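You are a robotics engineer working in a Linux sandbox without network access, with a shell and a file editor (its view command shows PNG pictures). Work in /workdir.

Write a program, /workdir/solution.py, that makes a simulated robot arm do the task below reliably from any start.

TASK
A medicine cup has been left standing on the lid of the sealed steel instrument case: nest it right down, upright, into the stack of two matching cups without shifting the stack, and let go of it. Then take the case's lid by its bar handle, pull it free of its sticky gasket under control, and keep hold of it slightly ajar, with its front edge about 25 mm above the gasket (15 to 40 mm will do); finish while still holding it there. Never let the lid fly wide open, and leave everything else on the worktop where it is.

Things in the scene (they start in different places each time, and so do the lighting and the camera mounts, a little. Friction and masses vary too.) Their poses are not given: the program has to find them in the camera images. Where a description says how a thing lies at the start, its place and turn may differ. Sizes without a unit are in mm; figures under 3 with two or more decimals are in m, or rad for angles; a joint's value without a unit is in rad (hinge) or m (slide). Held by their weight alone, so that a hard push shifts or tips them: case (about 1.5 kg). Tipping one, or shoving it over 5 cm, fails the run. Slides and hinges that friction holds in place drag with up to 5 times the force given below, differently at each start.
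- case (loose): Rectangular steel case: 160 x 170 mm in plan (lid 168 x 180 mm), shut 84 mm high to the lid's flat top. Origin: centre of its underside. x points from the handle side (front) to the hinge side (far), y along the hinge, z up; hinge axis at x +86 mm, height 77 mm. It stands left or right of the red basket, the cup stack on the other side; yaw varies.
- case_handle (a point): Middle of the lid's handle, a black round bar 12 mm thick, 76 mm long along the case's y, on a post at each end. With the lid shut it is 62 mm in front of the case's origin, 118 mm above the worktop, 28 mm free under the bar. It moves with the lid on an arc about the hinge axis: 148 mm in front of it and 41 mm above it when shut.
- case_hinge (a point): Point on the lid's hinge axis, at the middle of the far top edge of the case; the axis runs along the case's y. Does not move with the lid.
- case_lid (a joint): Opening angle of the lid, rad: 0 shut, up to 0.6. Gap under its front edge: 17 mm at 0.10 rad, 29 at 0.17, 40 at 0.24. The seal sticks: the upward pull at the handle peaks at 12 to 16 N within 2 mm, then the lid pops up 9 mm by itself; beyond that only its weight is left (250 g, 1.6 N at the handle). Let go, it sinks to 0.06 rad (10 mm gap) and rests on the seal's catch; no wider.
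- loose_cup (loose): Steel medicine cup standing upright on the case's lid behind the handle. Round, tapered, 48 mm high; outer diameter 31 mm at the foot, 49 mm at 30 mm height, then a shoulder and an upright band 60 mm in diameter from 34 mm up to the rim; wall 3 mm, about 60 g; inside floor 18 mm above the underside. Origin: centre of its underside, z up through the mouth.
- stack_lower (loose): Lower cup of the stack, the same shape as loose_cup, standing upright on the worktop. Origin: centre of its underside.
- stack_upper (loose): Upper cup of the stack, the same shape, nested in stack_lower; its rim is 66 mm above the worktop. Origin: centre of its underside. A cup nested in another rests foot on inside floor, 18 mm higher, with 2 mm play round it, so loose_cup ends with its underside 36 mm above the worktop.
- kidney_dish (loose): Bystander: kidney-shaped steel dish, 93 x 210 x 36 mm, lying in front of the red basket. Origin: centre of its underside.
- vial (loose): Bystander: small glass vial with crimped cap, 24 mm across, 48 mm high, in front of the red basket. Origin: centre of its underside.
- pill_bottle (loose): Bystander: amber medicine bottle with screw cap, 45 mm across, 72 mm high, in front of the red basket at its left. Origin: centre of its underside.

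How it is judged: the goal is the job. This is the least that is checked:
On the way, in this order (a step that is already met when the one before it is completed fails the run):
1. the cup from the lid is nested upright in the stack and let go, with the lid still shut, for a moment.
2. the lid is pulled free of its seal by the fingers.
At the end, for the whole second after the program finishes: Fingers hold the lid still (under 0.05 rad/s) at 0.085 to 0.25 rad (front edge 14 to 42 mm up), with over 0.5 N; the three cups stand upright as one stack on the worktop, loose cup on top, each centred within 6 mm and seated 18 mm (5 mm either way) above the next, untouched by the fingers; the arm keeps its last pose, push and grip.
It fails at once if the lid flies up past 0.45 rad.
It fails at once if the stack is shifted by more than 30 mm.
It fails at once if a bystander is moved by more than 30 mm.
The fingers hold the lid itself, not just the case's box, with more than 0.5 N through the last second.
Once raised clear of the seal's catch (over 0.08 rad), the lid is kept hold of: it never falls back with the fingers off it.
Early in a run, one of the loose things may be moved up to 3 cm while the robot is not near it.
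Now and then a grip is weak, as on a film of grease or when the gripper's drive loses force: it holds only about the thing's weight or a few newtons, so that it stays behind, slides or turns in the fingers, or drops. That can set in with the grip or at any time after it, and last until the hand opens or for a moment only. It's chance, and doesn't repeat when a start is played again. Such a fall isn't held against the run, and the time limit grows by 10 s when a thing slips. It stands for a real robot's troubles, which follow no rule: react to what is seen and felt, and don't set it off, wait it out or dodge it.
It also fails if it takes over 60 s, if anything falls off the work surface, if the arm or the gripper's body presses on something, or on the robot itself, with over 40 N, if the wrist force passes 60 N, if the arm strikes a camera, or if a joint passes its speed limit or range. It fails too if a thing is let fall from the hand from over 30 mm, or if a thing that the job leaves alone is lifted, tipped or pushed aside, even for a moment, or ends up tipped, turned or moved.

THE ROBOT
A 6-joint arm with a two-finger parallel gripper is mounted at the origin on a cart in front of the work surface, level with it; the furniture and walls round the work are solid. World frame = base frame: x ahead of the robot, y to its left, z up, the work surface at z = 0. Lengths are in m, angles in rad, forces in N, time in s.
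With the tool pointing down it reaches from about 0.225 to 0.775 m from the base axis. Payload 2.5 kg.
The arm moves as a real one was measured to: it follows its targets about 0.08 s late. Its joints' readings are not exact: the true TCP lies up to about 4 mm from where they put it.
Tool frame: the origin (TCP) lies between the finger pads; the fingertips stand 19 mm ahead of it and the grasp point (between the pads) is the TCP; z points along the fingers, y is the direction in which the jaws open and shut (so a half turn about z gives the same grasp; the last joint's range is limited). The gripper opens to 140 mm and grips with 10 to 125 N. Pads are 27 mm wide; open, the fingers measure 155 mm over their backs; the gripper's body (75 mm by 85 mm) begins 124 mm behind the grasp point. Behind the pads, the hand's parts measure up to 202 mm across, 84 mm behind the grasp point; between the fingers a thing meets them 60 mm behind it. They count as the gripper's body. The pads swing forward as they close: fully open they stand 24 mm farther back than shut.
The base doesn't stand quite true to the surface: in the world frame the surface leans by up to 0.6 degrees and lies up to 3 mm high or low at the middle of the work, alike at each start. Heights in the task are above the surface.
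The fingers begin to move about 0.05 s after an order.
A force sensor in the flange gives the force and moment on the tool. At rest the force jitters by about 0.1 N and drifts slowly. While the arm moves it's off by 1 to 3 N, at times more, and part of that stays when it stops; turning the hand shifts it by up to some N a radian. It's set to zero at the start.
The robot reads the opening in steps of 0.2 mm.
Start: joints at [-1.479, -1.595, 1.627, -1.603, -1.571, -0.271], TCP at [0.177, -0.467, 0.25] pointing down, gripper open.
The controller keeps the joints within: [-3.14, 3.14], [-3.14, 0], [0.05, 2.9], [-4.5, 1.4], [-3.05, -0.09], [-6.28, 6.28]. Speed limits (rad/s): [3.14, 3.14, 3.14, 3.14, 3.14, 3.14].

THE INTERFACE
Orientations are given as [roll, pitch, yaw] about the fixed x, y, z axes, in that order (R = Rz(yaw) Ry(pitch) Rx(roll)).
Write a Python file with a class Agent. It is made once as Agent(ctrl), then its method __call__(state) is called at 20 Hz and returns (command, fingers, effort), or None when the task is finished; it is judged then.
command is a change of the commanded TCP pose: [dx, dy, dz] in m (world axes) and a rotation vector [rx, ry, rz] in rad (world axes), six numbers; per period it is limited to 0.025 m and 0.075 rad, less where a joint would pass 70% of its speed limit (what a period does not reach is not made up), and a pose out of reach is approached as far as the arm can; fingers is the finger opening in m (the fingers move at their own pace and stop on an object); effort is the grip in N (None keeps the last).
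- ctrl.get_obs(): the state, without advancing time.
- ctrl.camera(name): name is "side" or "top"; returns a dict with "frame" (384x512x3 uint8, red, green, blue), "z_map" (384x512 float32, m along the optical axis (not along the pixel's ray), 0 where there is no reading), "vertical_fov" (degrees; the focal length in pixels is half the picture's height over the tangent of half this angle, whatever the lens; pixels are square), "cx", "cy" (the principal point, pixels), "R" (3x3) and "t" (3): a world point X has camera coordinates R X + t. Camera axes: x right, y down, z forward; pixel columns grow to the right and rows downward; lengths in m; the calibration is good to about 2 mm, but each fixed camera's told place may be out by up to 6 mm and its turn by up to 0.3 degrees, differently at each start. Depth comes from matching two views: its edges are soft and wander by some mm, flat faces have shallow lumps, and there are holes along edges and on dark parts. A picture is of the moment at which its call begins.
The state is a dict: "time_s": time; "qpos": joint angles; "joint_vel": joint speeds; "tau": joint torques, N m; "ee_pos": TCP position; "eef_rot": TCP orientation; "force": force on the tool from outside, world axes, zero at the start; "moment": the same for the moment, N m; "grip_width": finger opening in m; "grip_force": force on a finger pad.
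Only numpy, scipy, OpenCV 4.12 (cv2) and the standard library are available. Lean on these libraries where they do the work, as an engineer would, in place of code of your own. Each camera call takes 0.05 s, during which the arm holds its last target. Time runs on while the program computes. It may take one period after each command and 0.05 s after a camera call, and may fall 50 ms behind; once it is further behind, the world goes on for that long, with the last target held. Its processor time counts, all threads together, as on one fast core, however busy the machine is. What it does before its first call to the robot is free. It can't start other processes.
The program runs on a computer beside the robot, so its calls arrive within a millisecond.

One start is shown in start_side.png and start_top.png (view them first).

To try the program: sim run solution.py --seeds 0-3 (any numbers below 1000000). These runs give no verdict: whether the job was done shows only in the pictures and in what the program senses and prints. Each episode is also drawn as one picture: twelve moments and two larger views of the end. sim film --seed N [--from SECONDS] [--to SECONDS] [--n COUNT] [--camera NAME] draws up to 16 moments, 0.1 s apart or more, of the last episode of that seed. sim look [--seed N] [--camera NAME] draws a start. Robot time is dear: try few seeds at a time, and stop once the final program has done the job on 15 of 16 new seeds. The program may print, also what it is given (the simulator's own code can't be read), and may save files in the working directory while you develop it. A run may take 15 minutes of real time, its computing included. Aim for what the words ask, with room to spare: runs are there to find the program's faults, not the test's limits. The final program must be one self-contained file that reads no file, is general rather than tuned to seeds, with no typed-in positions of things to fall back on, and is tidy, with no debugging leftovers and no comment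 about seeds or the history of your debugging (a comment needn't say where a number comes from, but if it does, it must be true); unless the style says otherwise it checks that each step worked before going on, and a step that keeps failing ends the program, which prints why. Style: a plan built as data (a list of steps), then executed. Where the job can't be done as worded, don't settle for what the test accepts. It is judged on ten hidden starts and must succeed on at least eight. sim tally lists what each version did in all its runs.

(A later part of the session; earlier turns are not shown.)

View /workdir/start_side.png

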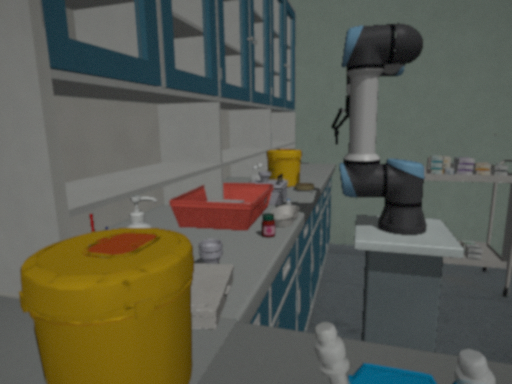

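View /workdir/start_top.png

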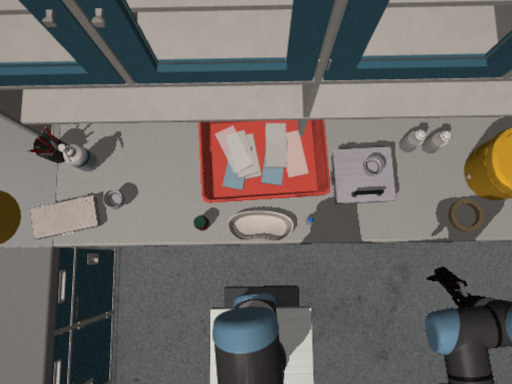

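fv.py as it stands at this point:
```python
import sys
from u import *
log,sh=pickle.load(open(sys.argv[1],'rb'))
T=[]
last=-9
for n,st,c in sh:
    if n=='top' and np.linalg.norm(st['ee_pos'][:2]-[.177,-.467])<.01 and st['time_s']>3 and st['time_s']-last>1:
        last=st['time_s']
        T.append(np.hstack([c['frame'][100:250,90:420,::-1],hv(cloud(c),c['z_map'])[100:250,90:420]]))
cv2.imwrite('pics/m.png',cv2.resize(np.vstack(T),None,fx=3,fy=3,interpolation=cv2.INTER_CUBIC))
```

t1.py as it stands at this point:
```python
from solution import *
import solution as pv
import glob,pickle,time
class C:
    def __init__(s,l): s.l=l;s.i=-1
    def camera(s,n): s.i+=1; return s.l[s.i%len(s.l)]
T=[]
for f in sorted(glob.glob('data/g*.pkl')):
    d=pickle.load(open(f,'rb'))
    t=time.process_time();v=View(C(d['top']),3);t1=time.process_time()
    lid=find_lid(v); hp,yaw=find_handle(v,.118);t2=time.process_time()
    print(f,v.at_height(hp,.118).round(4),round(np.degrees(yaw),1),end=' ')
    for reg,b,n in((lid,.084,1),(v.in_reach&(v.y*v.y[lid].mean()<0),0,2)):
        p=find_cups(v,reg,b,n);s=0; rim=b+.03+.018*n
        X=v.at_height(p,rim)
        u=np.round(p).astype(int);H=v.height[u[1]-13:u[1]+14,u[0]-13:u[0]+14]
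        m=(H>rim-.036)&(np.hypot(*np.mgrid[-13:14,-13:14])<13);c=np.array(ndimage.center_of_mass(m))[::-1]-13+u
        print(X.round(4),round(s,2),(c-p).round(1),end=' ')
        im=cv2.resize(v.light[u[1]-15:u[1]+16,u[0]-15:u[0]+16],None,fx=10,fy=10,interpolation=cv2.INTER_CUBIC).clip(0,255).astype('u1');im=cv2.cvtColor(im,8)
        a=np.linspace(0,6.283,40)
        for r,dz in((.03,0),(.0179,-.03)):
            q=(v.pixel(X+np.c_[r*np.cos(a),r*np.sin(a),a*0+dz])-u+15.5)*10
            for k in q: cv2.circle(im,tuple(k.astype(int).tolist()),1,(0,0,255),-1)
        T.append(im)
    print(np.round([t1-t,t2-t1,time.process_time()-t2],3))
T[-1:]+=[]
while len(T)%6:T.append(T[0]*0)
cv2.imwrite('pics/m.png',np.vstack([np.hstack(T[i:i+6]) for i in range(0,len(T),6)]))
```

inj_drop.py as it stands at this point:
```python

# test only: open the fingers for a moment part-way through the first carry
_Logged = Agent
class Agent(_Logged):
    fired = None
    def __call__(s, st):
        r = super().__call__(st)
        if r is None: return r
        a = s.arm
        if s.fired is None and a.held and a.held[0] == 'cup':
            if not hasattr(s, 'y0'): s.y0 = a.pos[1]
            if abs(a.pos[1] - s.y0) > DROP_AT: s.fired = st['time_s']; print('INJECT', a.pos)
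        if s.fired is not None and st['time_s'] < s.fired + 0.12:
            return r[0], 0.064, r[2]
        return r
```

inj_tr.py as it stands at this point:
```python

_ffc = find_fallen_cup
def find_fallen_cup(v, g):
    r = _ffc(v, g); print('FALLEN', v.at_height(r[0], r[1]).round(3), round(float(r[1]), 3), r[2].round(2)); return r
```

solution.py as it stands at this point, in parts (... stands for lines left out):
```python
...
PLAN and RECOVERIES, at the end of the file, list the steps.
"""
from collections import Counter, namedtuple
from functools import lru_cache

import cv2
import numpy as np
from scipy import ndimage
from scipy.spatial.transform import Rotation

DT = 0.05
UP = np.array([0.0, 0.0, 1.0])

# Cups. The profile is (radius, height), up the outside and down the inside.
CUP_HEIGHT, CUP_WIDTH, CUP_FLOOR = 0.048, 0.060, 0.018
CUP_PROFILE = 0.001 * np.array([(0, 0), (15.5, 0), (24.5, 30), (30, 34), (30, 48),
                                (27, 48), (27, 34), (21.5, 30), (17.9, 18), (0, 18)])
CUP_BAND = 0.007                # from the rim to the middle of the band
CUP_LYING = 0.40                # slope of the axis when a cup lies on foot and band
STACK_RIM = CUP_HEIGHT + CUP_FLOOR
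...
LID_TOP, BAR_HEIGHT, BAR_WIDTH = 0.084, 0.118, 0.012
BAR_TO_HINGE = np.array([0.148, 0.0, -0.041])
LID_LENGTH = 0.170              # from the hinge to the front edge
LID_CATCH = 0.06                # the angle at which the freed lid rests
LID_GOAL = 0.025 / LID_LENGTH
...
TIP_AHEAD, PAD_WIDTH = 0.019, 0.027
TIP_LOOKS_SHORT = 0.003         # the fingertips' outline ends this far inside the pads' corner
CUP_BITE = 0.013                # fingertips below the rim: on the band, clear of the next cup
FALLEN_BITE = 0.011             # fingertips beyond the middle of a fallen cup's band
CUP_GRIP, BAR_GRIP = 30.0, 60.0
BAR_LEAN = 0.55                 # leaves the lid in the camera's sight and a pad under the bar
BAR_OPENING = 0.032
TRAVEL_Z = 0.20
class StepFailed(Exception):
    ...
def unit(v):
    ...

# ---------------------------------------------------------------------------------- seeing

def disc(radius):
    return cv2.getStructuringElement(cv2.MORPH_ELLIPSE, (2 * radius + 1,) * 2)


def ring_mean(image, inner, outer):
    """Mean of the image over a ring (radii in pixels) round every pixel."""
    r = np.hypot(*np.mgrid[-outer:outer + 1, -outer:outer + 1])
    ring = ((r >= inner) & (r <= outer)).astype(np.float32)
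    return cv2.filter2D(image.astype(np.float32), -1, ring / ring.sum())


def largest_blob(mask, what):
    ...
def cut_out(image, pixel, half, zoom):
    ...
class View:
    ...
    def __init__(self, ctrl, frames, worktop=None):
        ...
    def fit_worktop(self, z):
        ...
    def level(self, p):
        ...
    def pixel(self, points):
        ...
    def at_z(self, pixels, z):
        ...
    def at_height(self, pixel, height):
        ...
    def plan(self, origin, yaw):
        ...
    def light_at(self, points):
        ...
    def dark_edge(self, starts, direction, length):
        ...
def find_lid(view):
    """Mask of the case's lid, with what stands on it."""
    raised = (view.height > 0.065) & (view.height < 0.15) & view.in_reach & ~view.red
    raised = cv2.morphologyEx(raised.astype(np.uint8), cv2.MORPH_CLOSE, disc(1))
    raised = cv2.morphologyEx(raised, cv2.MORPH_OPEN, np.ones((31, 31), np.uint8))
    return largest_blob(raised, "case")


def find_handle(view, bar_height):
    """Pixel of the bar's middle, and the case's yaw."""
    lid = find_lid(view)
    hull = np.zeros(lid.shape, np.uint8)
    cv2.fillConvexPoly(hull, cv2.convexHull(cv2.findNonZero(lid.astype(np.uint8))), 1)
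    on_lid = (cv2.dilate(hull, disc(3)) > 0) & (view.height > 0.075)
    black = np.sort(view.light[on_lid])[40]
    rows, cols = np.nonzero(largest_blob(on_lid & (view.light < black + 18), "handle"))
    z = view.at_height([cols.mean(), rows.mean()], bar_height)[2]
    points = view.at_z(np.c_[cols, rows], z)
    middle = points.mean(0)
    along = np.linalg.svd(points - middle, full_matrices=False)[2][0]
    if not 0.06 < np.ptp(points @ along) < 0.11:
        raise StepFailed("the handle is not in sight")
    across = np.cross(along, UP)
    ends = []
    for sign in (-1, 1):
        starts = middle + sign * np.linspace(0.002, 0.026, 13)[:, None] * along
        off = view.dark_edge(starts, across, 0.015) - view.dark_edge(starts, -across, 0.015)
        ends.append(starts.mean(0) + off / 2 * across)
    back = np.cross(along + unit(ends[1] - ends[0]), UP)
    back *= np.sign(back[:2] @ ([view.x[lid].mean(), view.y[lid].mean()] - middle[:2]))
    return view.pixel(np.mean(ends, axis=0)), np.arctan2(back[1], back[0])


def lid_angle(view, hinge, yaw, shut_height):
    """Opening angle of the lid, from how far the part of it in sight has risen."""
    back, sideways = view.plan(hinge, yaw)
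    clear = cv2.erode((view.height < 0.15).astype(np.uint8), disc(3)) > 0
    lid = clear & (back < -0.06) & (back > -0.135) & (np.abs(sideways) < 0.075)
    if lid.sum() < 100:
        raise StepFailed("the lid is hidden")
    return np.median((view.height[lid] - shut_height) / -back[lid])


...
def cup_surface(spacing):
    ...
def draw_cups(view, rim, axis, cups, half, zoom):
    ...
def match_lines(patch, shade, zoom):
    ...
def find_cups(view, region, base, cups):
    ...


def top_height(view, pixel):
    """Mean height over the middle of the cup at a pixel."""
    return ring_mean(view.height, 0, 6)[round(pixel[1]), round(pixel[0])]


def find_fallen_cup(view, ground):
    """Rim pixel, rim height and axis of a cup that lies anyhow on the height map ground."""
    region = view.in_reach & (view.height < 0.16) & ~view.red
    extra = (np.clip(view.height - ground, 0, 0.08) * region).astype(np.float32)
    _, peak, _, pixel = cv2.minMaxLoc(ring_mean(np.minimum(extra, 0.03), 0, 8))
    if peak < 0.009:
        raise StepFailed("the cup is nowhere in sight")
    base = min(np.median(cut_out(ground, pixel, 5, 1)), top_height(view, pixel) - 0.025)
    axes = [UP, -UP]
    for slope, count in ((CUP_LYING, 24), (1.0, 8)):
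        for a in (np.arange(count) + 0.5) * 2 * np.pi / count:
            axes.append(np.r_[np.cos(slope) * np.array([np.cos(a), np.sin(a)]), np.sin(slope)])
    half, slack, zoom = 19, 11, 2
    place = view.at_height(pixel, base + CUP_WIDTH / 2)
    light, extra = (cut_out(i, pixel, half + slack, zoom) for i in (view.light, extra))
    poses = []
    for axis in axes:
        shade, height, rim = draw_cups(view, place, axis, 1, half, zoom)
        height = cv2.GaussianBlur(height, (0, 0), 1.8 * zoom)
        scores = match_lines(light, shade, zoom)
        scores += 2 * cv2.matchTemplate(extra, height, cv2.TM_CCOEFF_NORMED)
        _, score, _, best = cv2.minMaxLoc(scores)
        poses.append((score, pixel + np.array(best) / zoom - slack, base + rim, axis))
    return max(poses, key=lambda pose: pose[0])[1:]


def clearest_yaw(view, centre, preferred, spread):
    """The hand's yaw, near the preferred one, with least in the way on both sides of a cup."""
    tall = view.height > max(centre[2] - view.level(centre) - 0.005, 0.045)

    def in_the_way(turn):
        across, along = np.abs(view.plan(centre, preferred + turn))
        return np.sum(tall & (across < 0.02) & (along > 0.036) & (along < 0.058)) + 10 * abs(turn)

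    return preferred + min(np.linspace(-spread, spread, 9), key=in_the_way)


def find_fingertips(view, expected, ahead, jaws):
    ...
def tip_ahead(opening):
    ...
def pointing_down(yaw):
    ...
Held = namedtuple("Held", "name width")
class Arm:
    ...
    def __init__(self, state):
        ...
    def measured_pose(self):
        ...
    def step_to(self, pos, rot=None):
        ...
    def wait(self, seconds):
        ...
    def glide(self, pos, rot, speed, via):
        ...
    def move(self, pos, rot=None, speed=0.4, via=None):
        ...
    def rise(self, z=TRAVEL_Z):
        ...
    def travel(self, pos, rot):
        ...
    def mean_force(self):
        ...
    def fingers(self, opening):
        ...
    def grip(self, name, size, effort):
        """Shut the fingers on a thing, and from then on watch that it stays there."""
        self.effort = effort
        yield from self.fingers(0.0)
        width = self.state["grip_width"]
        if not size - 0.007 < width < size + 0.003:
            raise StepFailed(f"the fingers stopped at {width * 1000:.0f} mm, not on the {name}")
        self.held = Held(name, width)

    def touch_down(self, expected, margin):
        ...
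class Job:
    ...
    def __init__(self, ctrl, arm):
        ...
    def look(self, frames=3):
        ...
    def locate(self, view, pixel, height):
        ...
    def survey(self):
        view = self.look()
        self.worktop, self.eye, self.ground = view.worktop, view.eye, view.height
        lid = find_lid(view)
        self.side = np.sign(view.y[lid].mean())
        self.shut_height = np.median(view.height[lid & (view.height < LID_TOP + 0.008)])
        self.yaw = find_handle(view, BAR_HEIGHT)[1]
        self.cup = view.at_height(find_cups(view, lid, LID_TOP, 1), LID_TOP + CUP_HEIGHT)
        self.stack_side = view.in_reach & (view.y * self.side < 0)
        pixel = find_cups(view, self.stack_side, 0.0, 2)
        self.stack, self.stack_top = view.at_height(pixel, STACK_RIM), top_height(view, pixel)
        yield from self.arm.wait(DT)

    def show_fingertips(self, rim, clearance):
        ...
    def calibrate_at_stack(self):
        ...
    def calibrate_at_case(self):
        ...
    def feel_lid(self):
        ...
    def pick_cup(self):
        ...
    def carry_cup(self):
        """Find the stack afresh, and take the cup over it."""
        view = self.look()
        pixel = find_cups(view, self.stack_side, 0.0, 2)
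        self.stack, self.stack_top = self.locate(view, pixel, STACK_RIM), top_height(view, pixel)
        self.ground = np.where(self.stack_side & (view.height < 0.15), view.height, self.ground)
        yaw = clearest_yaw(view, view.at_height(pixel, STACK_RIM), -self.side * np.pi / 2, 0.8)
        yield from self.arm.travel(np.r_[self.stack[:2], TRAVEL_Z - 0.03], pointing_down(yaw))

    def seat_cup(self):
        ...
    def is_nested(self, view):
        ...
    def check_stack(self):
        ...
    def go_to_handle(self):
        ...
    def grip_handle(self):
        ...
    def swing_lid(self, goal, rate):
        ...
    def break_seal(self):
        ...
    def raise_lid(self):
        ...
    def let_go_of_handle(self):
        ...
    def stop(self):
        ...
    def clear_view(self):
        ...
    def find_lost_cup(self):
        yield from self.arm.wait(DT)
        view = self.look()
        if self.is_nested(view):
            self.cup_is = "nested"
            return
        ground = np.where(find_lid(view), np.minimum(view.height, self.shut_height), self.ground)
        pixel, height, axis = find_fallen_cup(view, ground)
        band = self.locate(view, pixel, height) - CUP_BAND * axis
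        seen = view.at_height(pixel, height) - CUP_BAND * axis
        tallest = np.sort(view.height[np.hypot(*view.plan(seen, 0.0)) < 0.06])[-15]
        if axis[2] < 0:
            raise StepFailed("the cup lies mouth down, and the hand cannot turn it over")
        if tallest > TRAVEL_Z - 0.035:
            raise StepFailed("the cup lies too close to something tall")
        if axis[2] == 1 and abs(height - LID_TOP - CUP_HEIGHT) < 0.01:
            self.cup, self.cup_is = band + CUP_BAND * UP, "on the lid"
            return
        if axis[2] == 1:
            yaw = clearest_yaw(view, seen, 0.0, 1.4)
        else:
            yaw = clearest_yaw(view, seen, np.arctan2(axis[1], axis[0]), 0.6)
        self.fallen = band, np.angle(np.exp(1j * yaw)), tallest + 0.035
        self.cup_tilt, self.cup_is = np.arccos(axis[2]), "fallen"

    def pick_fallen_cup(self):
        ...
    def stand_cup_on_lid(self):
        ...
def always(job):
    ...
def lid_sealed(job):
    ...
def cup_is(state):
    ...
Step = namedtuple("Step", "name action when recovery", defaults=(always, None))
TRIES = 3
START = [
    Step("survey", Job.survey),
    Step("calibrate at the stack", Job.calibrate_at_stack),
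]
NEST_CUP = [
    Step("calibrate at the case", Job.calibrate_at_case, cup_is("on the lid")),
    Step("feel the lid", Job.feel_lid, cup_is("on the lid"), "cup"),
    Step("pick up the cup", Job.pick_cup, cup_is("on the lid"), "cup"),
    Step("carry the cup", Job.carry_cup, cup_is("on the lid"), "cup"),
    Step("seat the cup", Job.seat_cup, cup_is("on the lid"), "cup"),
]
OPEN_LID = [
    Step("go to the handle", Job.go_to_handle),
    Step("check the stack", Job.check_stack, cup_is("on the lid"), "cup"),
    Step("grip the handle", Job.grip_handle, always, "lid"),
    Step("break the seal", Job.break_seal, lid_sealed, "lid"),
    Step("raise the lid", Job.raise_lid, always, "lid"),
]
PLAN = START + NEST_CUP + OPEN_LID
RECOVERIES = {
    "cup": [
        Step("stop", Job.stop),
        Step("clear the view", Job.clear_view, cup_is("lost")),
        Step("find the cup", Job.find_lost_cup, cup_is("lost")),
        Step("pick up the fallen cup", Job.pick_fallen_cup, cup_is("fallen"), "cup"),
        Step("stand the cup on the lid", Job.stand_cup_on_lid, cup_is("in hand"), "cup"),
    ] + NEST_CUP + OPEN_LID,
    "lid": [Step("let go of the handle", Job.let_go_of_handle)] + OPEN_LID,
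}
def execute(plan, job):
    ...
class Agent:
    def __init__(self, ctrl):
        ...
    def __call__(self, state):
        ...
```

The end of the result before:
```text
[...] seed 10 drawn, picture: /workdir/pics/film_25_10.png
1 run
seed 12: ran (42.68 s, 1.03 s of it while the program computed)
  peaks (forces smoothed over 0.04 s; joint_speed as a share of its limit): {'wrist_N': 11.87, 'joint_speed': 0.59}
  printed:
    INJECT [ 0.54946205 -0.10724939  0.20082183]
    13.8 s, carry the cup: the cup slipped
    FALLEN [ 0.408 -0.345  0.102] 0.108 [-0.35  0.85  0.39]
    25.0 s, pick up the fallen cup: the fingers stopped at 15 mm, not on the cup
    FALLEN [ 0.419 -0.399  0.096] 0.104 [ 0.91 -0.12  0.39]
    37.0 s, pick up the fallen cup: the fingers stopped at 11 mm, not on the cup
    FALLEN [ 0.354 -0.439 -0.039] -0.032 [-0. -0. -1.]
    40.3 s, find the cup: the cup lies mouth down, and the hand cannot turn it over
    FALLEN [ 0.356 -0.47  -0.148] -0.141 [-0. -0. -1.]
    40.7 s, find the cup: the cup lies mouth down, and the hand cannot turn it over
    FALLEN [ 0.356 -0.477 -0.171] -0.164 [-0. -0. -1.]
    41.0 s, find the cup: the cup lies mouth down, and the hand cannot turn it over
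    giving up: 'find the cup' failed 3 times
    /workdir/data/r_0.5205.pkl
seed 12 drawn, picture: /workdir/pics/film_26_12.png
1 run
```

```bash
cd /workdir; python3 fv.py data/r_0.5205.pkl; sim film --seed 10 --from 21 --to 57 --n 16
```

View /workdir/pics/m.png

View /workdir/pics/film_25_10.png

```text
picture: /workdir/pics/part_2_10.png
```

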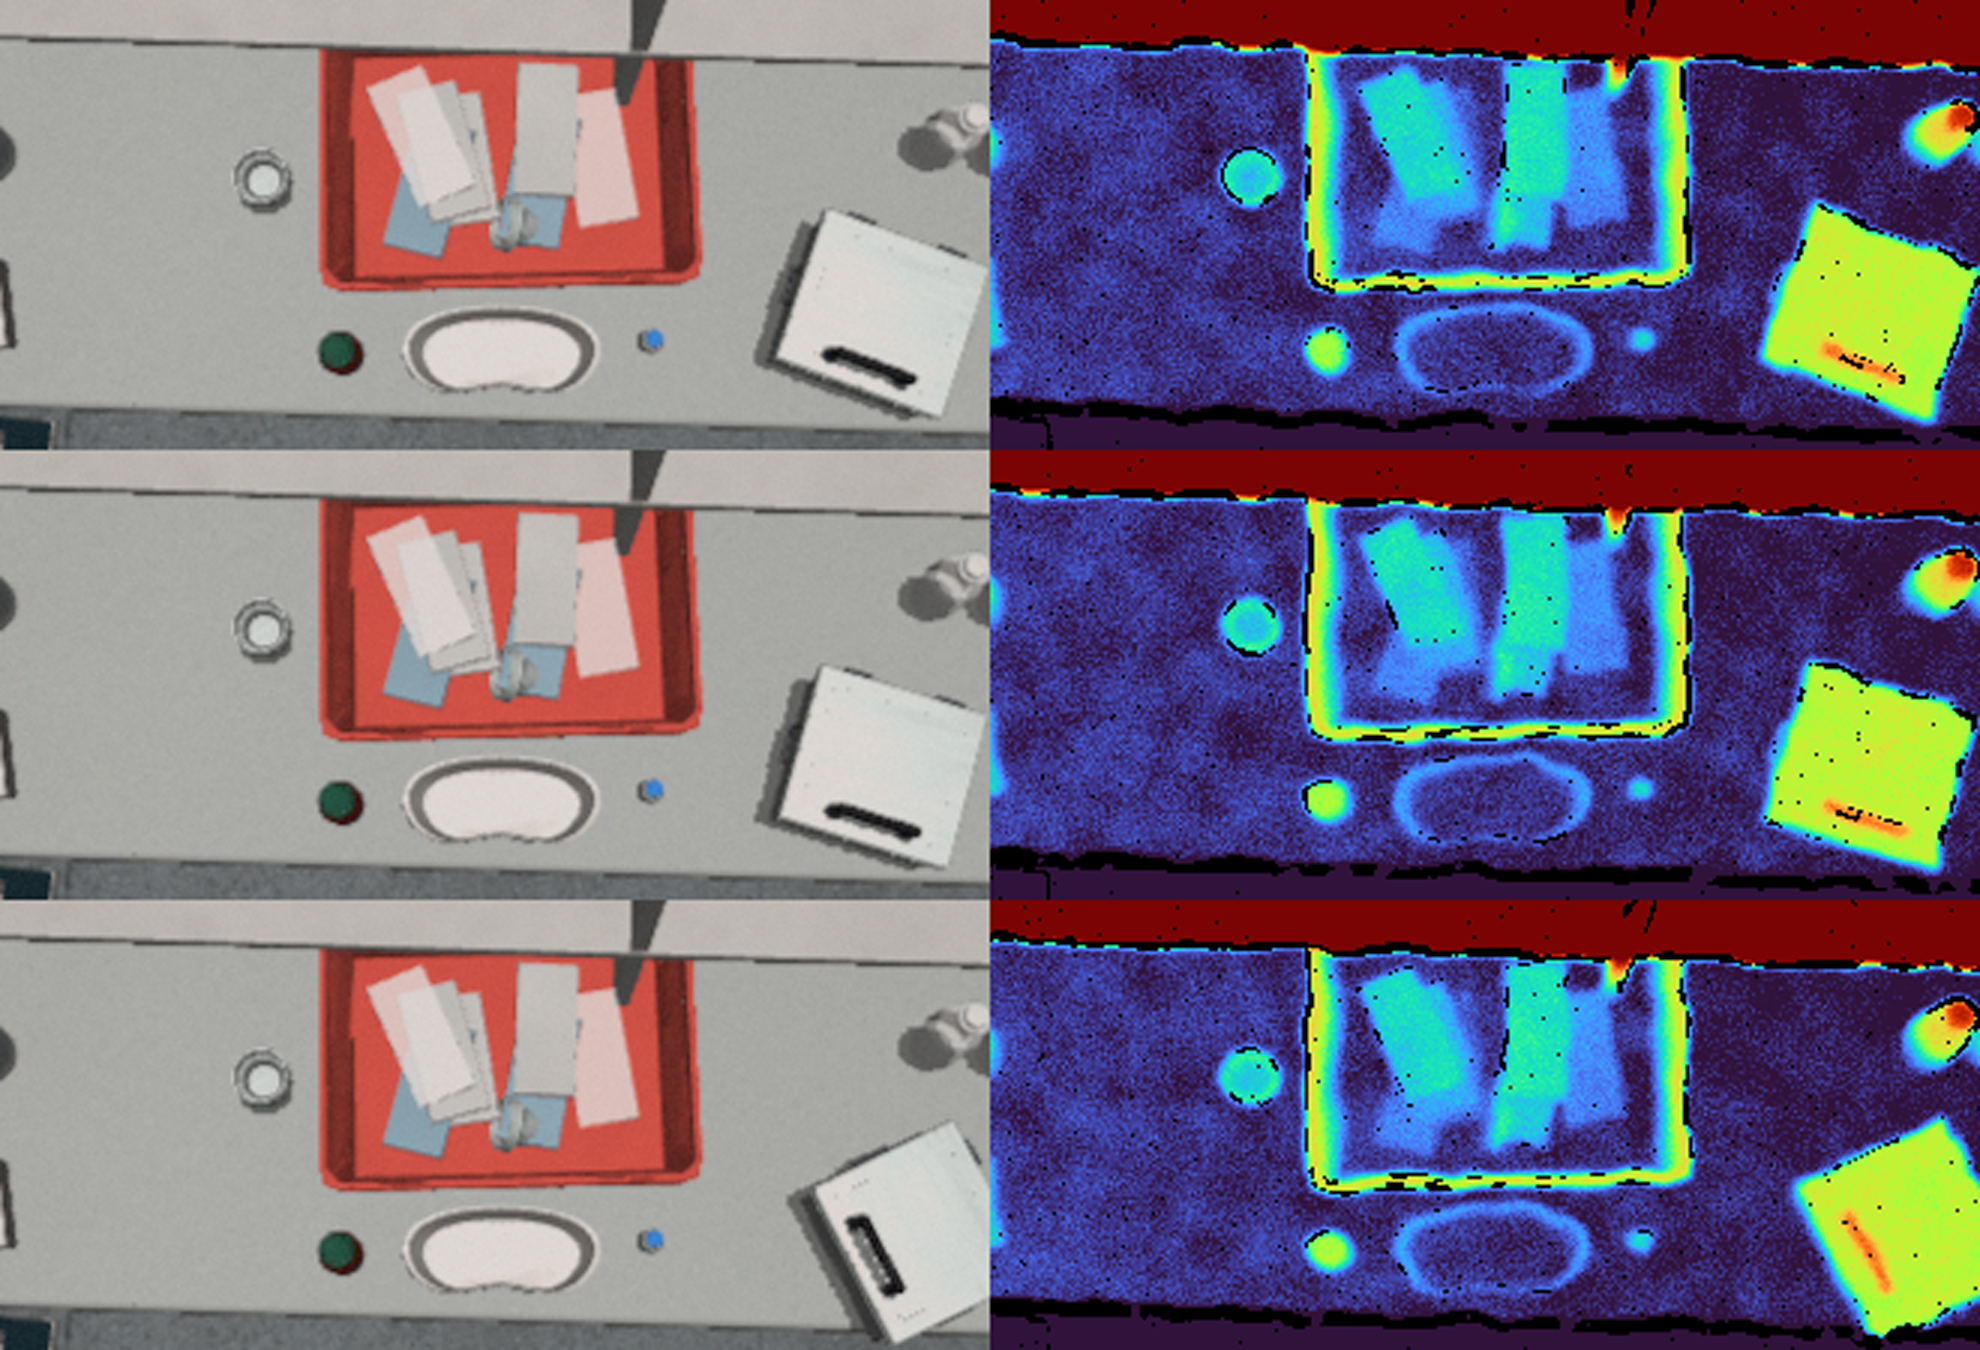

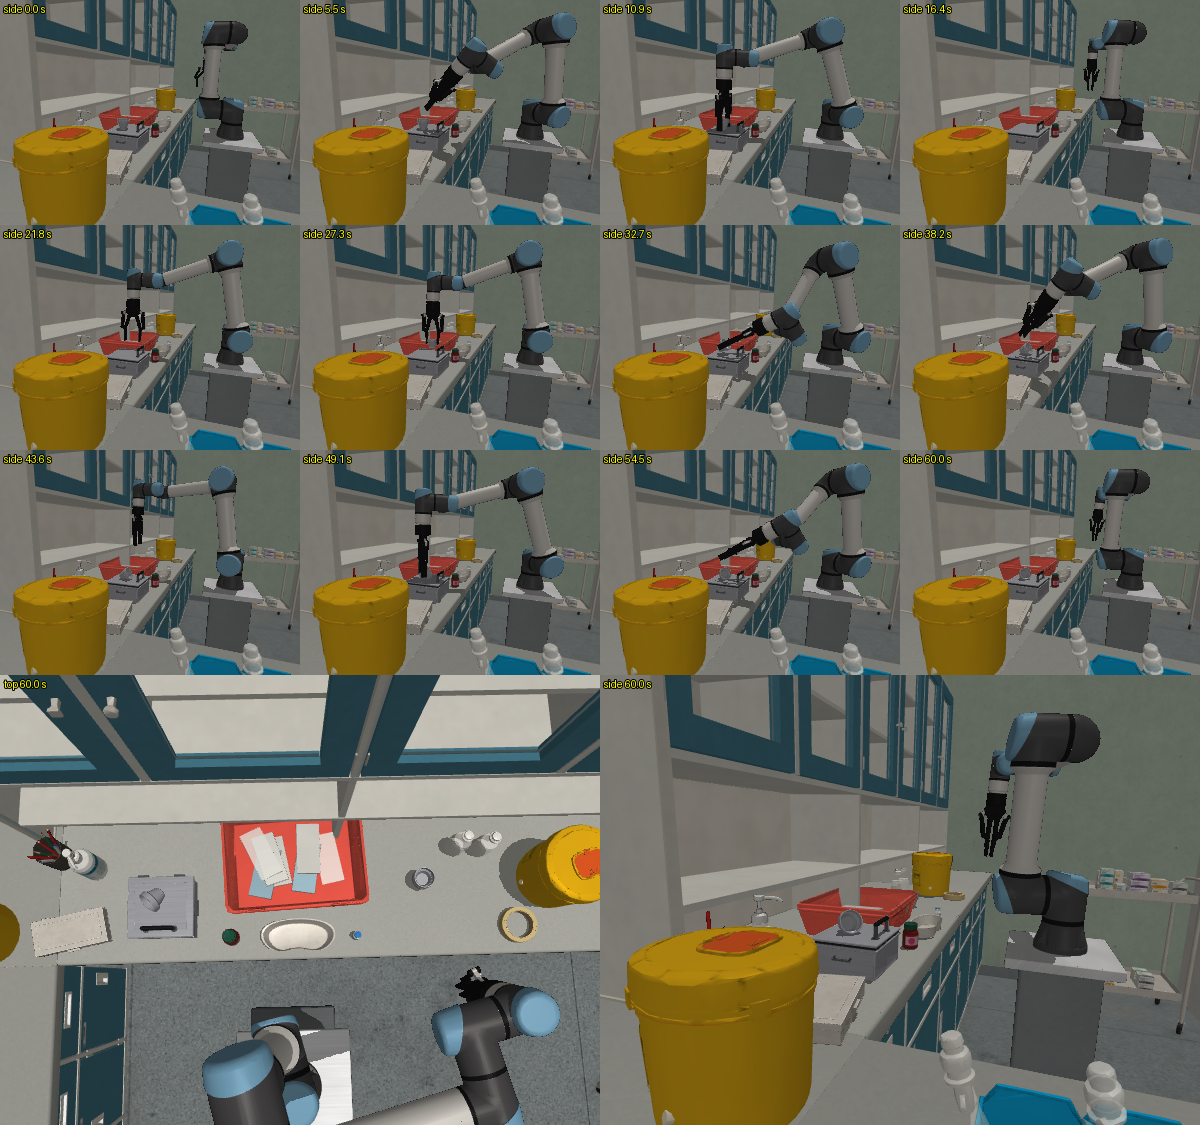

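```bash
cd /workdir; sim film --seed 10 --from 49 --to 54.3 --n 12; sim film --seed 10 --from 23.5 --to 34.5 --n 12; ls -t pics | head -2;  python3 -c "
import cv2,glob,os,numpy as np
f=sorted(glob.glob('pics/part_*_10.png'),key=os.path.getmtime)[-2:]
T=[]
for k in f:
  im=cv2.imread(k);print(im.shape)
  for i in range(12):
    y,x=i//4*225,i%4*300
    T.append(cv2.resize(im[y+80:y+160,x+95:x+175],None,fx=4,fy=4,interpolation=cv2.INTER_CUBIC))
cv2.imwrite('pics/m.png',np.vstack([np.hstack(T[i:i+6]) for i in range(0,24,6)]))"
```

View /workdir/pics/m.png

```text
picture: /workdir/pics/part_3_10.png
picture: /workdir/pics/part_4_10.png
part_4_10.png
part_3_10.png
(675, 1200, 3)
(675, 1200, 3)
```

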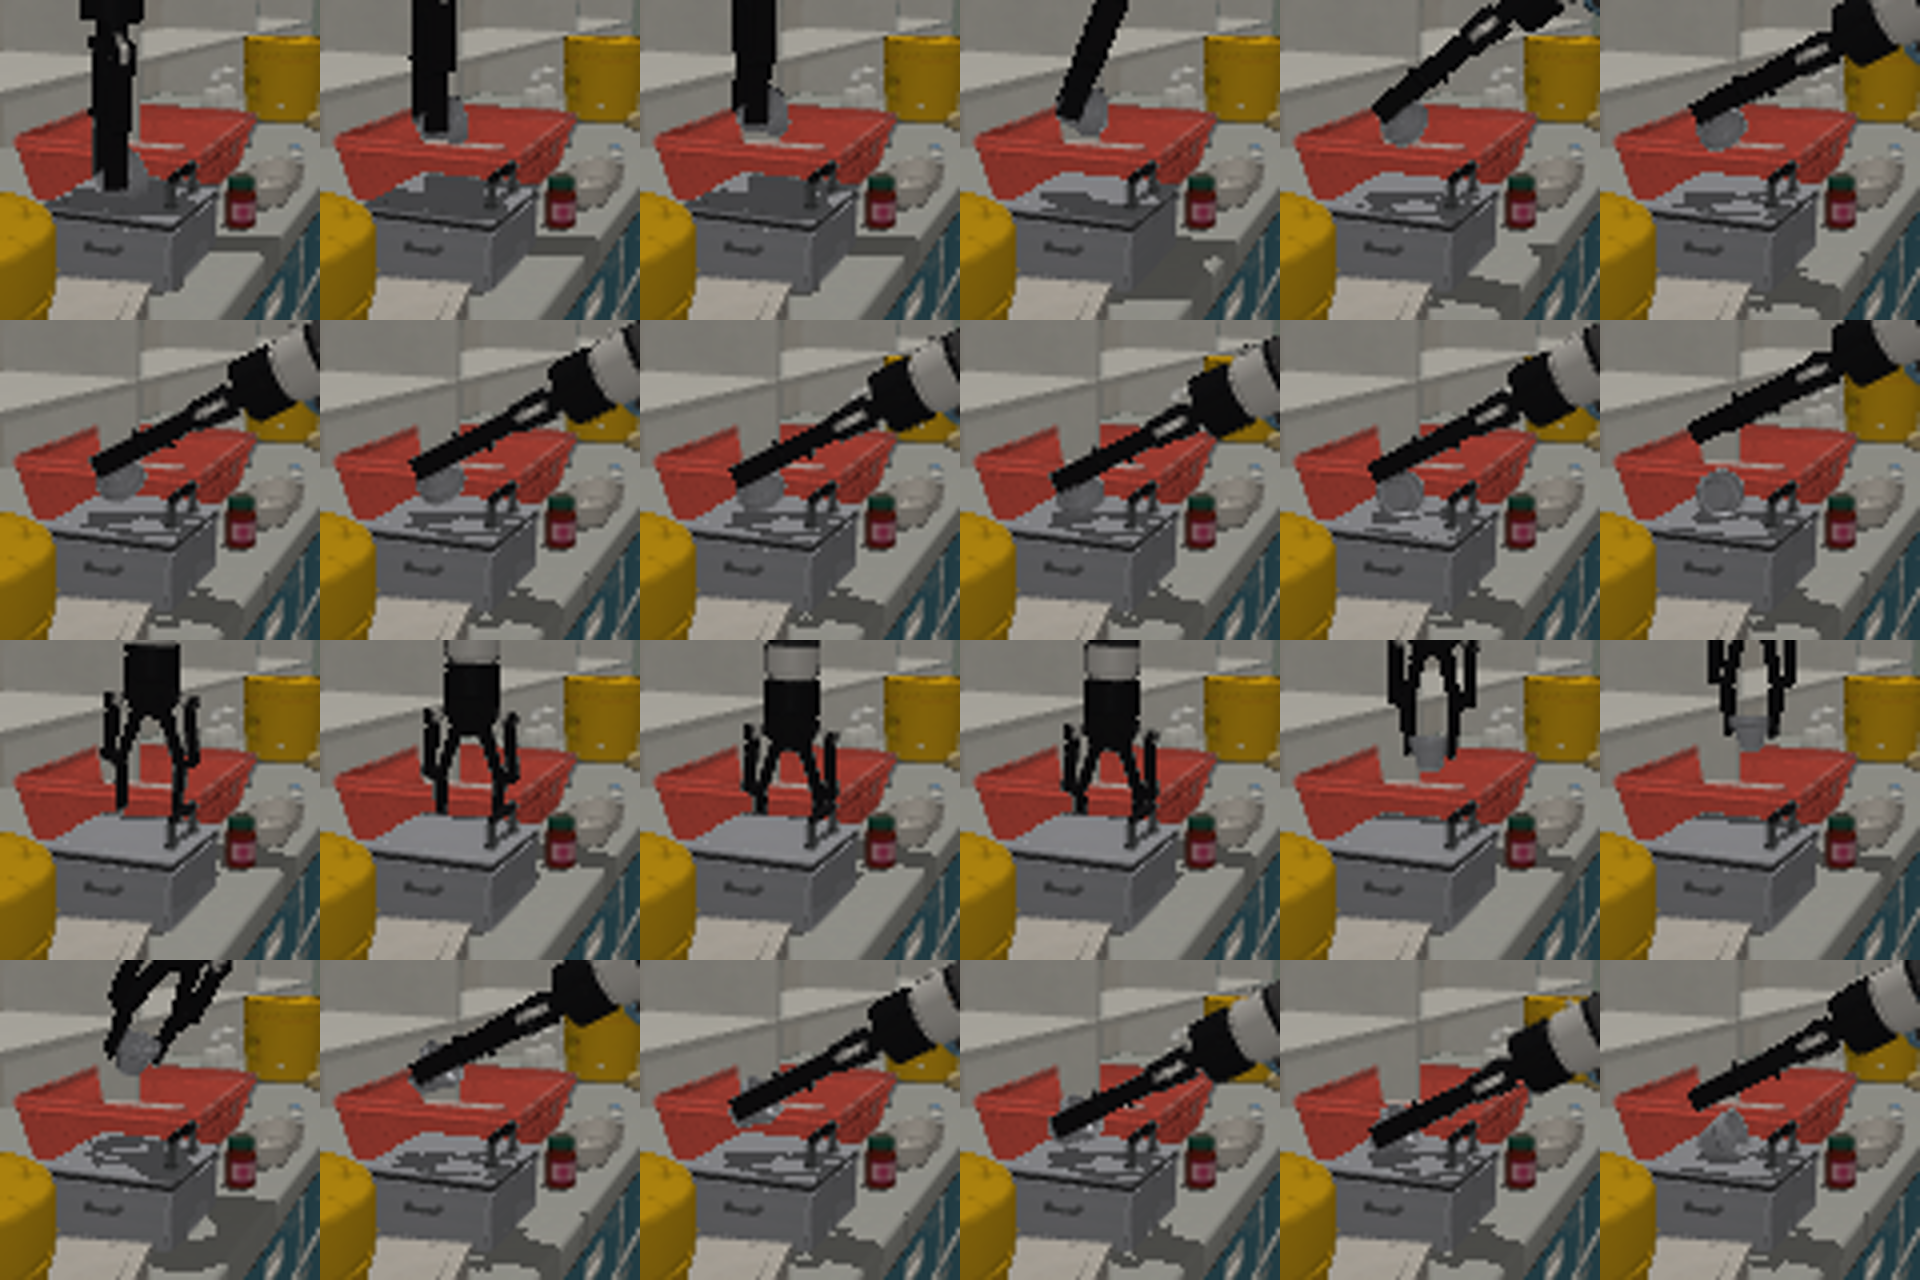

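```bash
cd /workdir; python3 - <<'E'
s=open('solution.py').read()
a=s.index('def find_fallen_cup'); b=s.index('def clearest_yaw')
s=s[:a]+'''def without_cup(view, lid, shut_height):
    """Light and height maps of the scene as it would be with no cup on the lid."""
    cup = cv2.morphologyEx((lid & (view.height > shut_height + 0.01)).astype(np.uint8),
                           cv2.MORPH_OPEN, disc(5))
    light = np.where(cv2.dilate(cup, disc(3)), np.median(view.light[lid]), view.light)
    return light, np.where(cv2.dilate(cup, disc(3)), np.float32(shut_height), view.height)


def find_fallen_cup(view, bare_light, ground):
    """Rim pixel, rim height and axis of a cup that lies anyhow in a scene seen before without it.

    Each pose is drawn into the bare scene; the one that explains light and height best wins.
    """
    change = view.light - bare_light
    new = (np.abs(change) > 8) & view.in_reach & (view.height < 0.16) & (ground > -0.01)
    _, peak, _, pixel = cv2.minMaxLoc(ring_mean(new * np.clip(view.height - ground, 0, 0.02), 0, 8))
    if peak < 0.003:
        raise StepFailed("the cup is nowhere in sight")
    support = np.median(cut_out(ground, pixel, 5, 1))
    bases = [support] if support < 0.015 or support > 0.07 else [0.003, support]
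    steel = np.median(view.light[find_lid(view)])
    as_bare = np.minimum((change / 8) ** 2, np.where(change < 0, 1.0, 4.0)).astype(np.float32)
    half, slack = 17, 10
    light, height, ground, as_bare = (
        sliding_window_view(cut_out(i, pixel, half + slack, 1), (2 * half + 1,) * 2)
        for i in (view.light, view.height, ground, as_bare))
    bare_height = np.minimum(((height - ground) / 0.008) ** 2, 4)
    axes = [UP, -UP]
    for slope, count in ((CUP_LYING, 20), (1.0, 8)):
        for a in (np.arange(count) + 0.5) * 2 * np.pi / count:
            axes.append(np.r_[np.cos(slope) * np.array([np.cos(a), np.sin(a)]), np.sin(slope)])
    poses = []
    for axis in axes:
        shade, top, rim = draw_cups(view, view.at_height(pixel, support + 0.03), axis, 1, half, 1)
        soft = cv2.GaussianBlur(top, (0, 0), 1.8)
        as_cup = np.minimum(((light - steel * shade) / (0.15 * steel)) ** 2, 3) - as_bare
        for base in np.float32(bases):
            misfit = np.minimum(((height - np.maximum(ground, base + soft)) / 0.008) ** 2, 4)
            shown = (top > 0) & (base + top > ground)
            cost = (misfit - bare_height + shown * as_cup).sum(axis=(2, 3))
            least, _, best, _ = cv2.minMaxLoc(cost)
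            poses.append((least, pixel + np.array(best) - slack, base + rim, axis))
    global POSES; POSES = sorted(poses, key=lambda pose: pose[0]); print('peak', peak, support)#DBG
    return min(poses, key=lambda pose: pose[0])[1:]


'''+s[b:]
s=s.replace("from scipy import ndimage\n","from numpy.lib.stride_tricks import sliding_window_view\nfrom scipy import ndimage\n")
s=s.replace("self.worktop, self.eye, self.ground = view.worktop, view.eye, view.height","self.worktop, self.eye = view.worktop, view.eye")
s=s.replace('''        self.yaw = find_handle(view, BAR_HEIGHT)[1]
''','''        self.bare = without_cup(view, lid, self.shut_height)
        self.yaw = find_handle(view, BAR_HEIGHT)[1]
''')
s=s.replace('''        self.ground = np.where(self.stack_side & (view.height < 0.15), view.height, self.ground)
''','''        fresh = self.stack_side & (view.height < 0.15) & (np.abs(view.y) > abs(self.stack[1]) - 0.07)
        self.bare = [np.where(fresh, now, then) for now, then in zip((view.light, view.height), self.bare)]
''')
s=s.replace('''        ground = np.where(find_lid(view), np.minimum(view.height, self.shut_height), self.ground)
        pixel, height, axis = find_fallen_cup(view, ground)
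''','''        pixel, height, axis = find_fallen_cup(view, *self.bare)
''')
open('solution.py','w').write(s)
E
cat > t2.py <<'E'
import solution as S,sys,pickle,time,cv2,numpy as np
class C:
    def __init__(s,l): s.l=l;s.i=-1
    def camera(s,n): s.i+=1; return s.l[s.i%len(s.l)]
rows=[]
for f in sys.argv[1:]:
    log,sh=pickle.load(open(f,'rb'));sh=[k for k in sh if k[0]=='top']
    v0=S.View(C([k[2] for k in sh[:3]]),3);lid=S.find_lid(v0);shut=np.median(v0.height[lid&(v0.height<.092)])
    bare=S.without_cup(v0,lid,shut);last=-9
    for i,(n,st,c) in enumerate(sh):
        if np.linalg.norm(st['ee_pos'][:2]-[.177,-.467])<.01 and st['time_s']>3 and st['time_s']-last>3:
            last=st['time_s'];v=S.View(C([k[2] for k in sh[i:i+3]]),3,v0.worktop)
            t=time.process_time()
            try:p,h,a=S.find_fallen_cup(v,*bare)
            except S.StepFailed as e: print(e);continue
            print(f,round(last),round(time.process_time()-t,2),[(round(k[0]),round(float(k[2]),3),k[3].round(2).tolist()) for k in S.POSES[:5]])
            u,w=int(p[0]),int(p[1]);z=lambda im:cv2.resize(im,(287,287),interpolation=cv2.INTER_CUBIC)
            r=[z(c['frame'][w-20:w+21,u-20:u+21,::-1]),z(cv2.applyColorMap(np.clip((v.height[w-20:w+21,u-20:u+21]-h+.05)*2500,0,255).astype('u1'),cv2.COLORMAP_TURBO))]
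            shd,top,_=S.draw_cups(v,v.at_height(p,h),a,1,20,3);r.append(z(cv2.cvtColor((np.where(top>0,shd,.2)*200).astype('u1'),8)))
            rows.append(np.hstack(r))
if len(rows)%2: rows.append(rows[0]*0)
cv2.imwrite('pics/m.png',np.vstack([np.hstack(rows[i:i+2]) for i in range(0,len(rows),2)]))
E
python3 t2.py data/r_0.5163.pkl data/r_0.5315.pkl data/r_0.5205.pkl
```

View /workdir/pics/m.png

```text
peak 0.013159395195543766 0.007106267
data/r_0.5163.pkl 17 0.17 [(-527, 0.04, [0.42, -0.82, 0.39]), (-475, 0.04, [0.14, -0.91, 0.39]), (-451, 0.04, [0.65, -0.65, 0.39]), (-450, 0.007, [-0.0, -0.0, -1.0]), (-443, 0.04, [-0.82, -0.42, 0.39])]
peak 0.017948169261217117 -0.002695352
data/r_0.5315.pkl 17 0.18 [(-1152, -0.003, [-0.0, -0.0, -1.0]), (-820, 0.03, [0.65, -0.65, 0.39]), (-801, 0.03, [-0.82, -0.42, 0.39]), (-796, 0.03, [0.42, -0.82, 0.39]), (-775, 0.03, [-0.65, -0.65, 0.39])]
peak 0.0071695647202432156 0.026515866
data/r_0.5205.pkl 17 0.22 [(-287, 0.036, [-0.14, 0.91, 0.39]), (-284, 0.036, [0.14, 0.91, 0.39]), (-205, 0.036, [0.65, -0.65, 0.39]), (-177, 0.036, [-0.65, -0.65, 0.39]), (-173, 0.036, [0.82, -0.42, 0.39])]
peak 0.009828261099755764 0.030559788
data/r_0.5205.pkl 30 0.21 [(-219, 0.052, [0.21, -0.5, 0.84]), (-216, 0.052, [0.5, 0.21, 0.84]), (-205, 0.036, [0.14, -0.91, 0.39]), (-195, 0.052, [0.5, -0.21, 0.84]), (-180, 0.036, [0.65, 0.65, 0.39])]
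peak 0.019999999552965164 0.00030527133
data/r_0.5205.pkl 40 0.14 [(-1098, 0.049, [-0.21, 0.5, 0.84]), (-1028, 0.048, [0.0, 0.0, 1.0]), (-1024, 0.049, [0.21, 0.5, 0.84]), (-981, 0.049, [-0.5, 0.21, 0.84]), (-961, 0.033, [0.42, 0.82, 0.39])]
```

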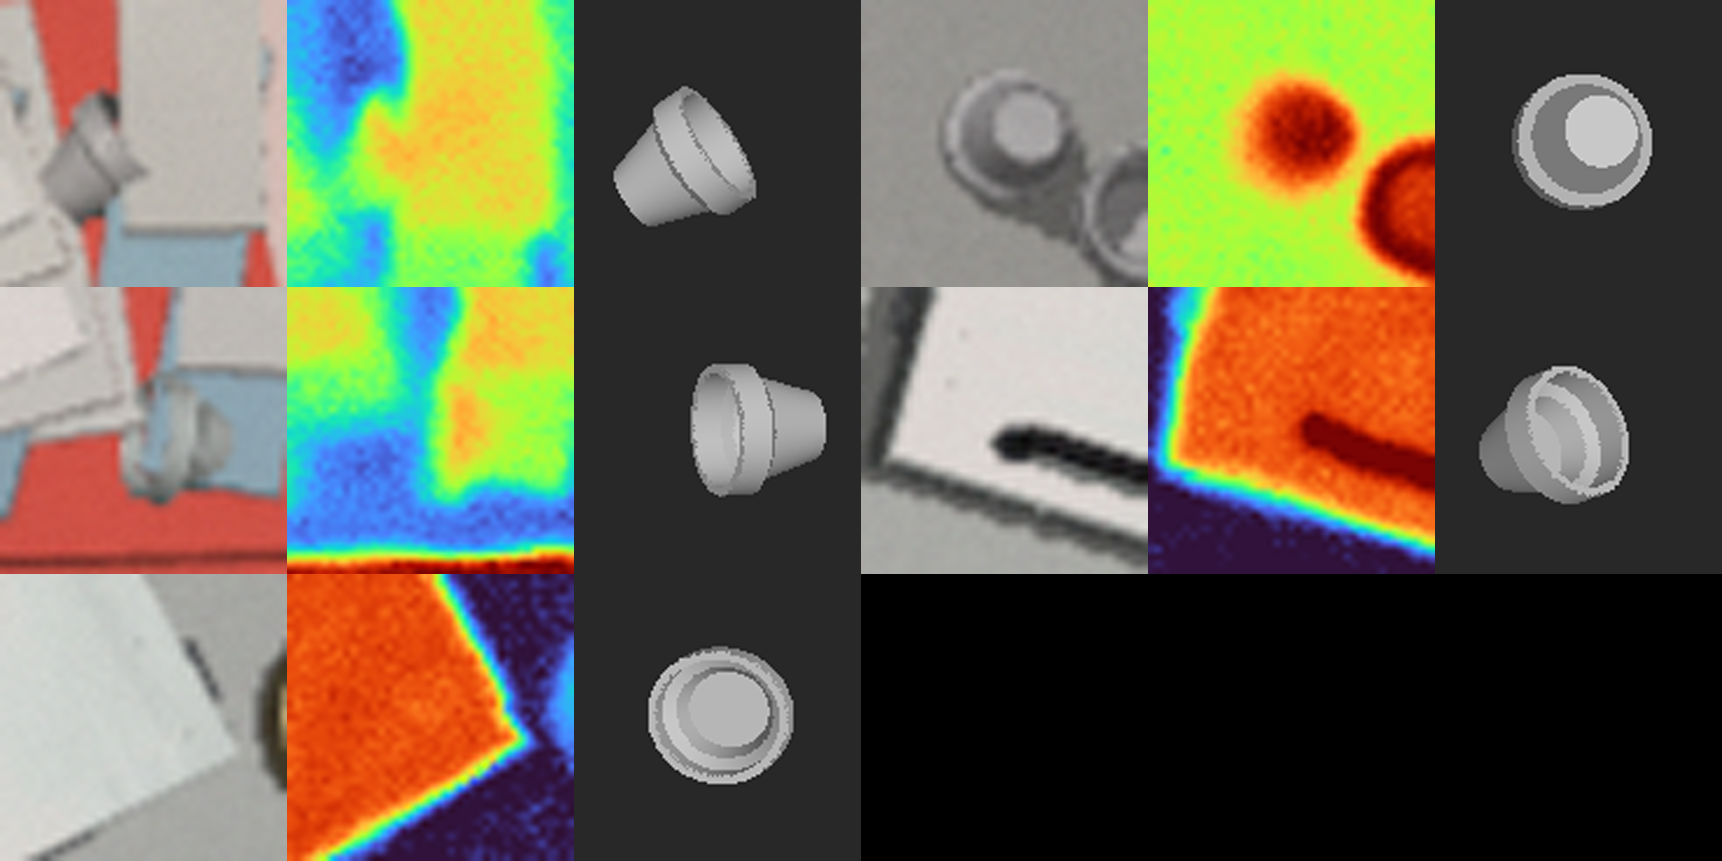

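```bash
cd /workdir; python3 - <<'E'
s=open('solution.py').read()
s=s.replace('''    return largest_blob(raised, "case")
''','''    outline = cv2.minAreaRect(cv2.findNonZero(largest_blob(raised, "case").astype(np.uint8)))
    return cv2.fillConvexPoly(0 * raised, np.round(cv2.boxPoints(outline)).astype(int), 1) > 0
''')
s=s.replace('''    hull = np.zeros(lid.shape, np.uint8)
    cv2.fillConvexPoly(hull, cv2.convexHull(cv2.findNonZero(lid.astype(np.uint8))), 1)
    on_lid = (cv2.dilate(hull, disc(3)) > 0) & (view.height > 0.075)
''','''    on_lid = grown(lid, 2) & (view.height > 0.075)
''')
s=s.replace('''def ring_mean(''','''def grown(mask, radius):
    return cv2.dilate(mask.astype(np.uint8), disc(radius)) > 0


def ring_mean(''',1)
s=s.replace("    clear = cv2.erode((view.height < 0.15).astype(np.uint8), disc(3)) > 0\n","    clear = ~grown(view.height > 0.15, 3)\n")
a=s.index('def without_cup'); b=s.index('def find_fallen_cup')
s=s[:a]+'''def without_cup(view, lid, shut_height):
    """Light and height maps of the scene as it would be with no cup on the lid."""
    raised = (lid & (view.height > shut_height + 0.01)).astype(np.uint8)
    cup = grown(cv2.morphologyEx(raised, cv2.MORPH_OPEN, disc(5)), 4) & lid
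    flat = np.float32([np.median(view.light[lid]), shut_height])[:, None, None]
    return np.where(cup, flat, [view.light, view.height])


'''+s[b:]
a=s.index("        fresh = self.stack_side"); b=s.index("        yaw = clearest_yaw(view, view.at_height(pixel, STACK_RIM)")
s=s[:a]+'''        near = np.hypot(*view.plan(self.stack, 0.0)) < 0.08
        self.bare = np.where(near, [view.light, view.height], self.bare)
'''+s[b:]
s=s.replace('''        pixel, height, axis = find_fallen_cup(view, *self.bare)
''','''        lid = find_lid(view)
        bare = np.where(grown(lid, 3), without_cup(view, lid, self.shut_height), self.bare)
        pixel, height, axis = find_fallen_cup(view, *bare)
''')
s=s.replace("self.shut_height = np.median(view.height[lid & (view.height < LID_TOP + 0.008)])","self.shut_height = np.median(view.height[lid & (np.abs(view.height - LID_TOP) < 0.01)])")
s=s.replace("if not size - 0.007 < width < size + 0.003:","if not size - 0.005 < width < size + 0.003:")
open('solution.py','w').write(s)
E
sed -i 's/try:p,h,a=S.find_fallen_cup(v,\*bare)/l2=S.find_lid(v);b2=np.where(S.grown(l2,3),S.without_cup(v,l2,shut),bare)\n            try:p,h,a=S.find_fallen_cup(v,*b2)/' t2.py
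python3 t1.py | cut -c1-125; python3 t2.py data/r_0.5163.pkl data/r_0.5315.pkl data/r_0.5205.pkl | cut -c1-150
sed -i "s/        if r is None:/        if st['time_s'] > 59.3: r = None\n        if r is None:/" dev_tail.py
sed -i 's/def find_fallen_cup(v, g):/def find_fallen_cup(v, *g):/; s/_ffc(v, g)/_ffc(v, *g)/' inj_tr.py
mk(){ (cat solution.py dev_tail.py inj_tr.py; echo "DROP_AT=$1"; cat inj_drop.py) > devd.py; }; mk 0.12; sim run devd.py --seeds 10; mk 0.3;  sim run devd.py --seeds 12
```

```text
data/g00.pkl [0.5069 0.3408 0.1219] -19.5 [0.5773 0.3366 0.1353] 0 [-0.2 -0.3] [ 0.4875 -0.2964  0.0666] 0 [-1.   0.1] [0.023
data/g01.pkl [ 0.3937 -0.3395  0.1152] 14.3 [ 0.4788 -0.3362  0.1288] 0 [-0.  -0.2] [0.5672 0.2477 0.0672] 0 [0.2 0.2] [0.035
data/g02.pkl [0.4073 0.3307 0.1219] -8.7 [0.4877 0.3193 0.1353] 0 [-0.3  0.3] [ 0.5989 -0.3352  0.0642] 0 [-0.8  0.5] [0.028 
data/g03.pkl [ 0.4459 -0.3861  0.1242] 5.0 [ 0.5239 -0.3691  0.1375] 0 [-0.8  0.5] [0.528  0.2458 0.0719] 0 [ 0.3 -0.2] [0.03
data/g04.pkl [0.4455 0.3332 0.1092] -3.8 [0.531  0.3605 0.1225] 0 [-0.3 -0.6] [ 0.598  -0.3609  0.0519] 0 [-1.   0.8] [0.033 
data/g05.pkl [ 0.4061 -0.3561  0.1128] -0.9 [ 0.4938 -0.3384  0.1262] 0 [-1.3 -0.2] [0.49   0.4332 0.0641] 0 [0.5 0.4] [0.027
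data/g06.pkl [0.4041 0.2983 0.13  ] 5.4 [0.4877 0.3301 0.1437] 0 [ 0.8 -0.1] [ 0.5457 -0.3024  0.0765] 0 [-1.2  0.7] [0.037 0
data/g07.pkl [ 0.4456 -0.3283  0.1271] -10.8 [ 0.5204 -0.3438  0.1409] 0 [-0.5 -1.1] [0.4459 0.2334 0.0783] 0 [0.3 0. ] [0.02
data/g08.pkl [0.3978 0.3188 0.1249] 13.2 [0.4625 0.3571 0.1386] 0 [ 0.6 -0.1] [ 0.4911 -0.3355  0.0687] 0 [-1.5 -0.5] [0.03  
data/g09.pkl [ 0.4011 -0.3882  0.1253] 3.7 [ 0.4831 -0.3584  0.1389] 0 [-0.6 -0.2] [0.5704 0.3932 0.0756] 0 [1.  0.4] [0.03  
peak 0.013159395195543766 0.007106267
data/r_0.5163.pkl 17 0.2 [(-527, 0.04, [0.42, -0.82, 0.39]), (-475, 0.04, [0.14, -0.91, 0.39]), (-451, 0.04, [0.65, -0.65, 0.39]), (-450, 0.007, [-0.0
peak 0.017948169261217117 -0.002695352
data/r_0.5315.pkl 17 0.19 [(-1153, -0.003, [-0.0, -0.0, -1.0]), (-820, 0.03, [0.65, -0.65, 0.39]), (-801, 0.03, [-0.82, -0.42, 0.39]), (-796, 0.03, [0
peak 0.0071695647202432156 0.026515866
data/r_0.5205.pkl 17 0.29 [(-288, 0.036, [-0.14, 0.91, 0.39]), (-286, 0.036, [0.14, 0.91, 0.39]), (-206, 0.036, [0.65, -0.65, 0.39]), (-177, 0.036, [-
peak 0.006036792416125536 0.026515866
data/r_0.5205.pkl 30 0.23 [(-166, 0.036, [-0.14, 0.91, 0.39]), (-161, 0.036, [0.14, 0.91, 0.39]), (-80, 0.052, [0.21, -0.5, 0.84]), (-47, 0.036, [0.65
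peak 0.012410900555551052 0.00019704524
data/r_0.5205.pkl 40 0.15 [(-412, 0.033, [0.42, 0.82, 0.39]), (-397, 0.033, [0.42, -0.82, 0.39]), (-396, 0.0, [-0.0, -0.0, -1.0]), (-384, 0.033, [0.65
seed 10: ran (60.66 s, 0.66 s of it while the program computed)
  peaks (forces smoothed over 0.04 s; joint_speed as a share of its limit): {'wrist_N': 44.02, 'joint_speed': 0.55}
  printed:
    INJECT [0.53804308 0.23353676 0.20348077]
    13.7 s, carry the cup: the cup slipped
    peak 0.015575917437672615 0.0026648794
    FALLEN [0.541 0.198 0.057] 0.051 [-0.21  0.5   0.84]
    36.2 s, feel the lid: no upright cup in sight
    peak 0.0161469504237175 0.083250135
    FALLEN [0.514 0.375 0.124] 0.116 [-0.91 -0.14  0.39]
    /workdir/data/r_0.5162.pkl
seed 10 drawn, picture: /workdir/pics/film_27_10.png
1 run
seed 12: ran (60.67 s, 0.92 s of it while the program computed)
  peaks (forces smoothed over 0.04 s; joint_speed as a share of its limit): {'wrist_N': 15.74, 'joint_speed': 0.59}
  printed:
    INJECT [ 0.54946205 -0.10724939  0.20082183]
    13.9 s, carry the cup: the cup slipped
    peak 0.006018943153321743 0.03120025
    FALLEN [ 0.571 -0.008  0.031] 0.036 [0.14 0.91 0.39]
    25.3 s, pick up the fallen cup: the fingers stopped at 17 mm, not on the cup
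    peak 0.0045540546998381615 0.03559704
    FALLEN [ 0.576 -0.044  0.031] 0.036 [-0.82 -0.42  0.39]
    40.1 s, pick up the fallen cup: the fingers stopped at 20 mm, not on the cup
    peak 0.009653771296143532 0.018944476
    FALLEN [0.584 0.019 0.031] 0.036 [-0.14  0.91  0.39]
    /workdir/data/r_0.5205.pkl
seed 12 drawn, picture: /workdir/pics/film_28_12.png
1 run
```

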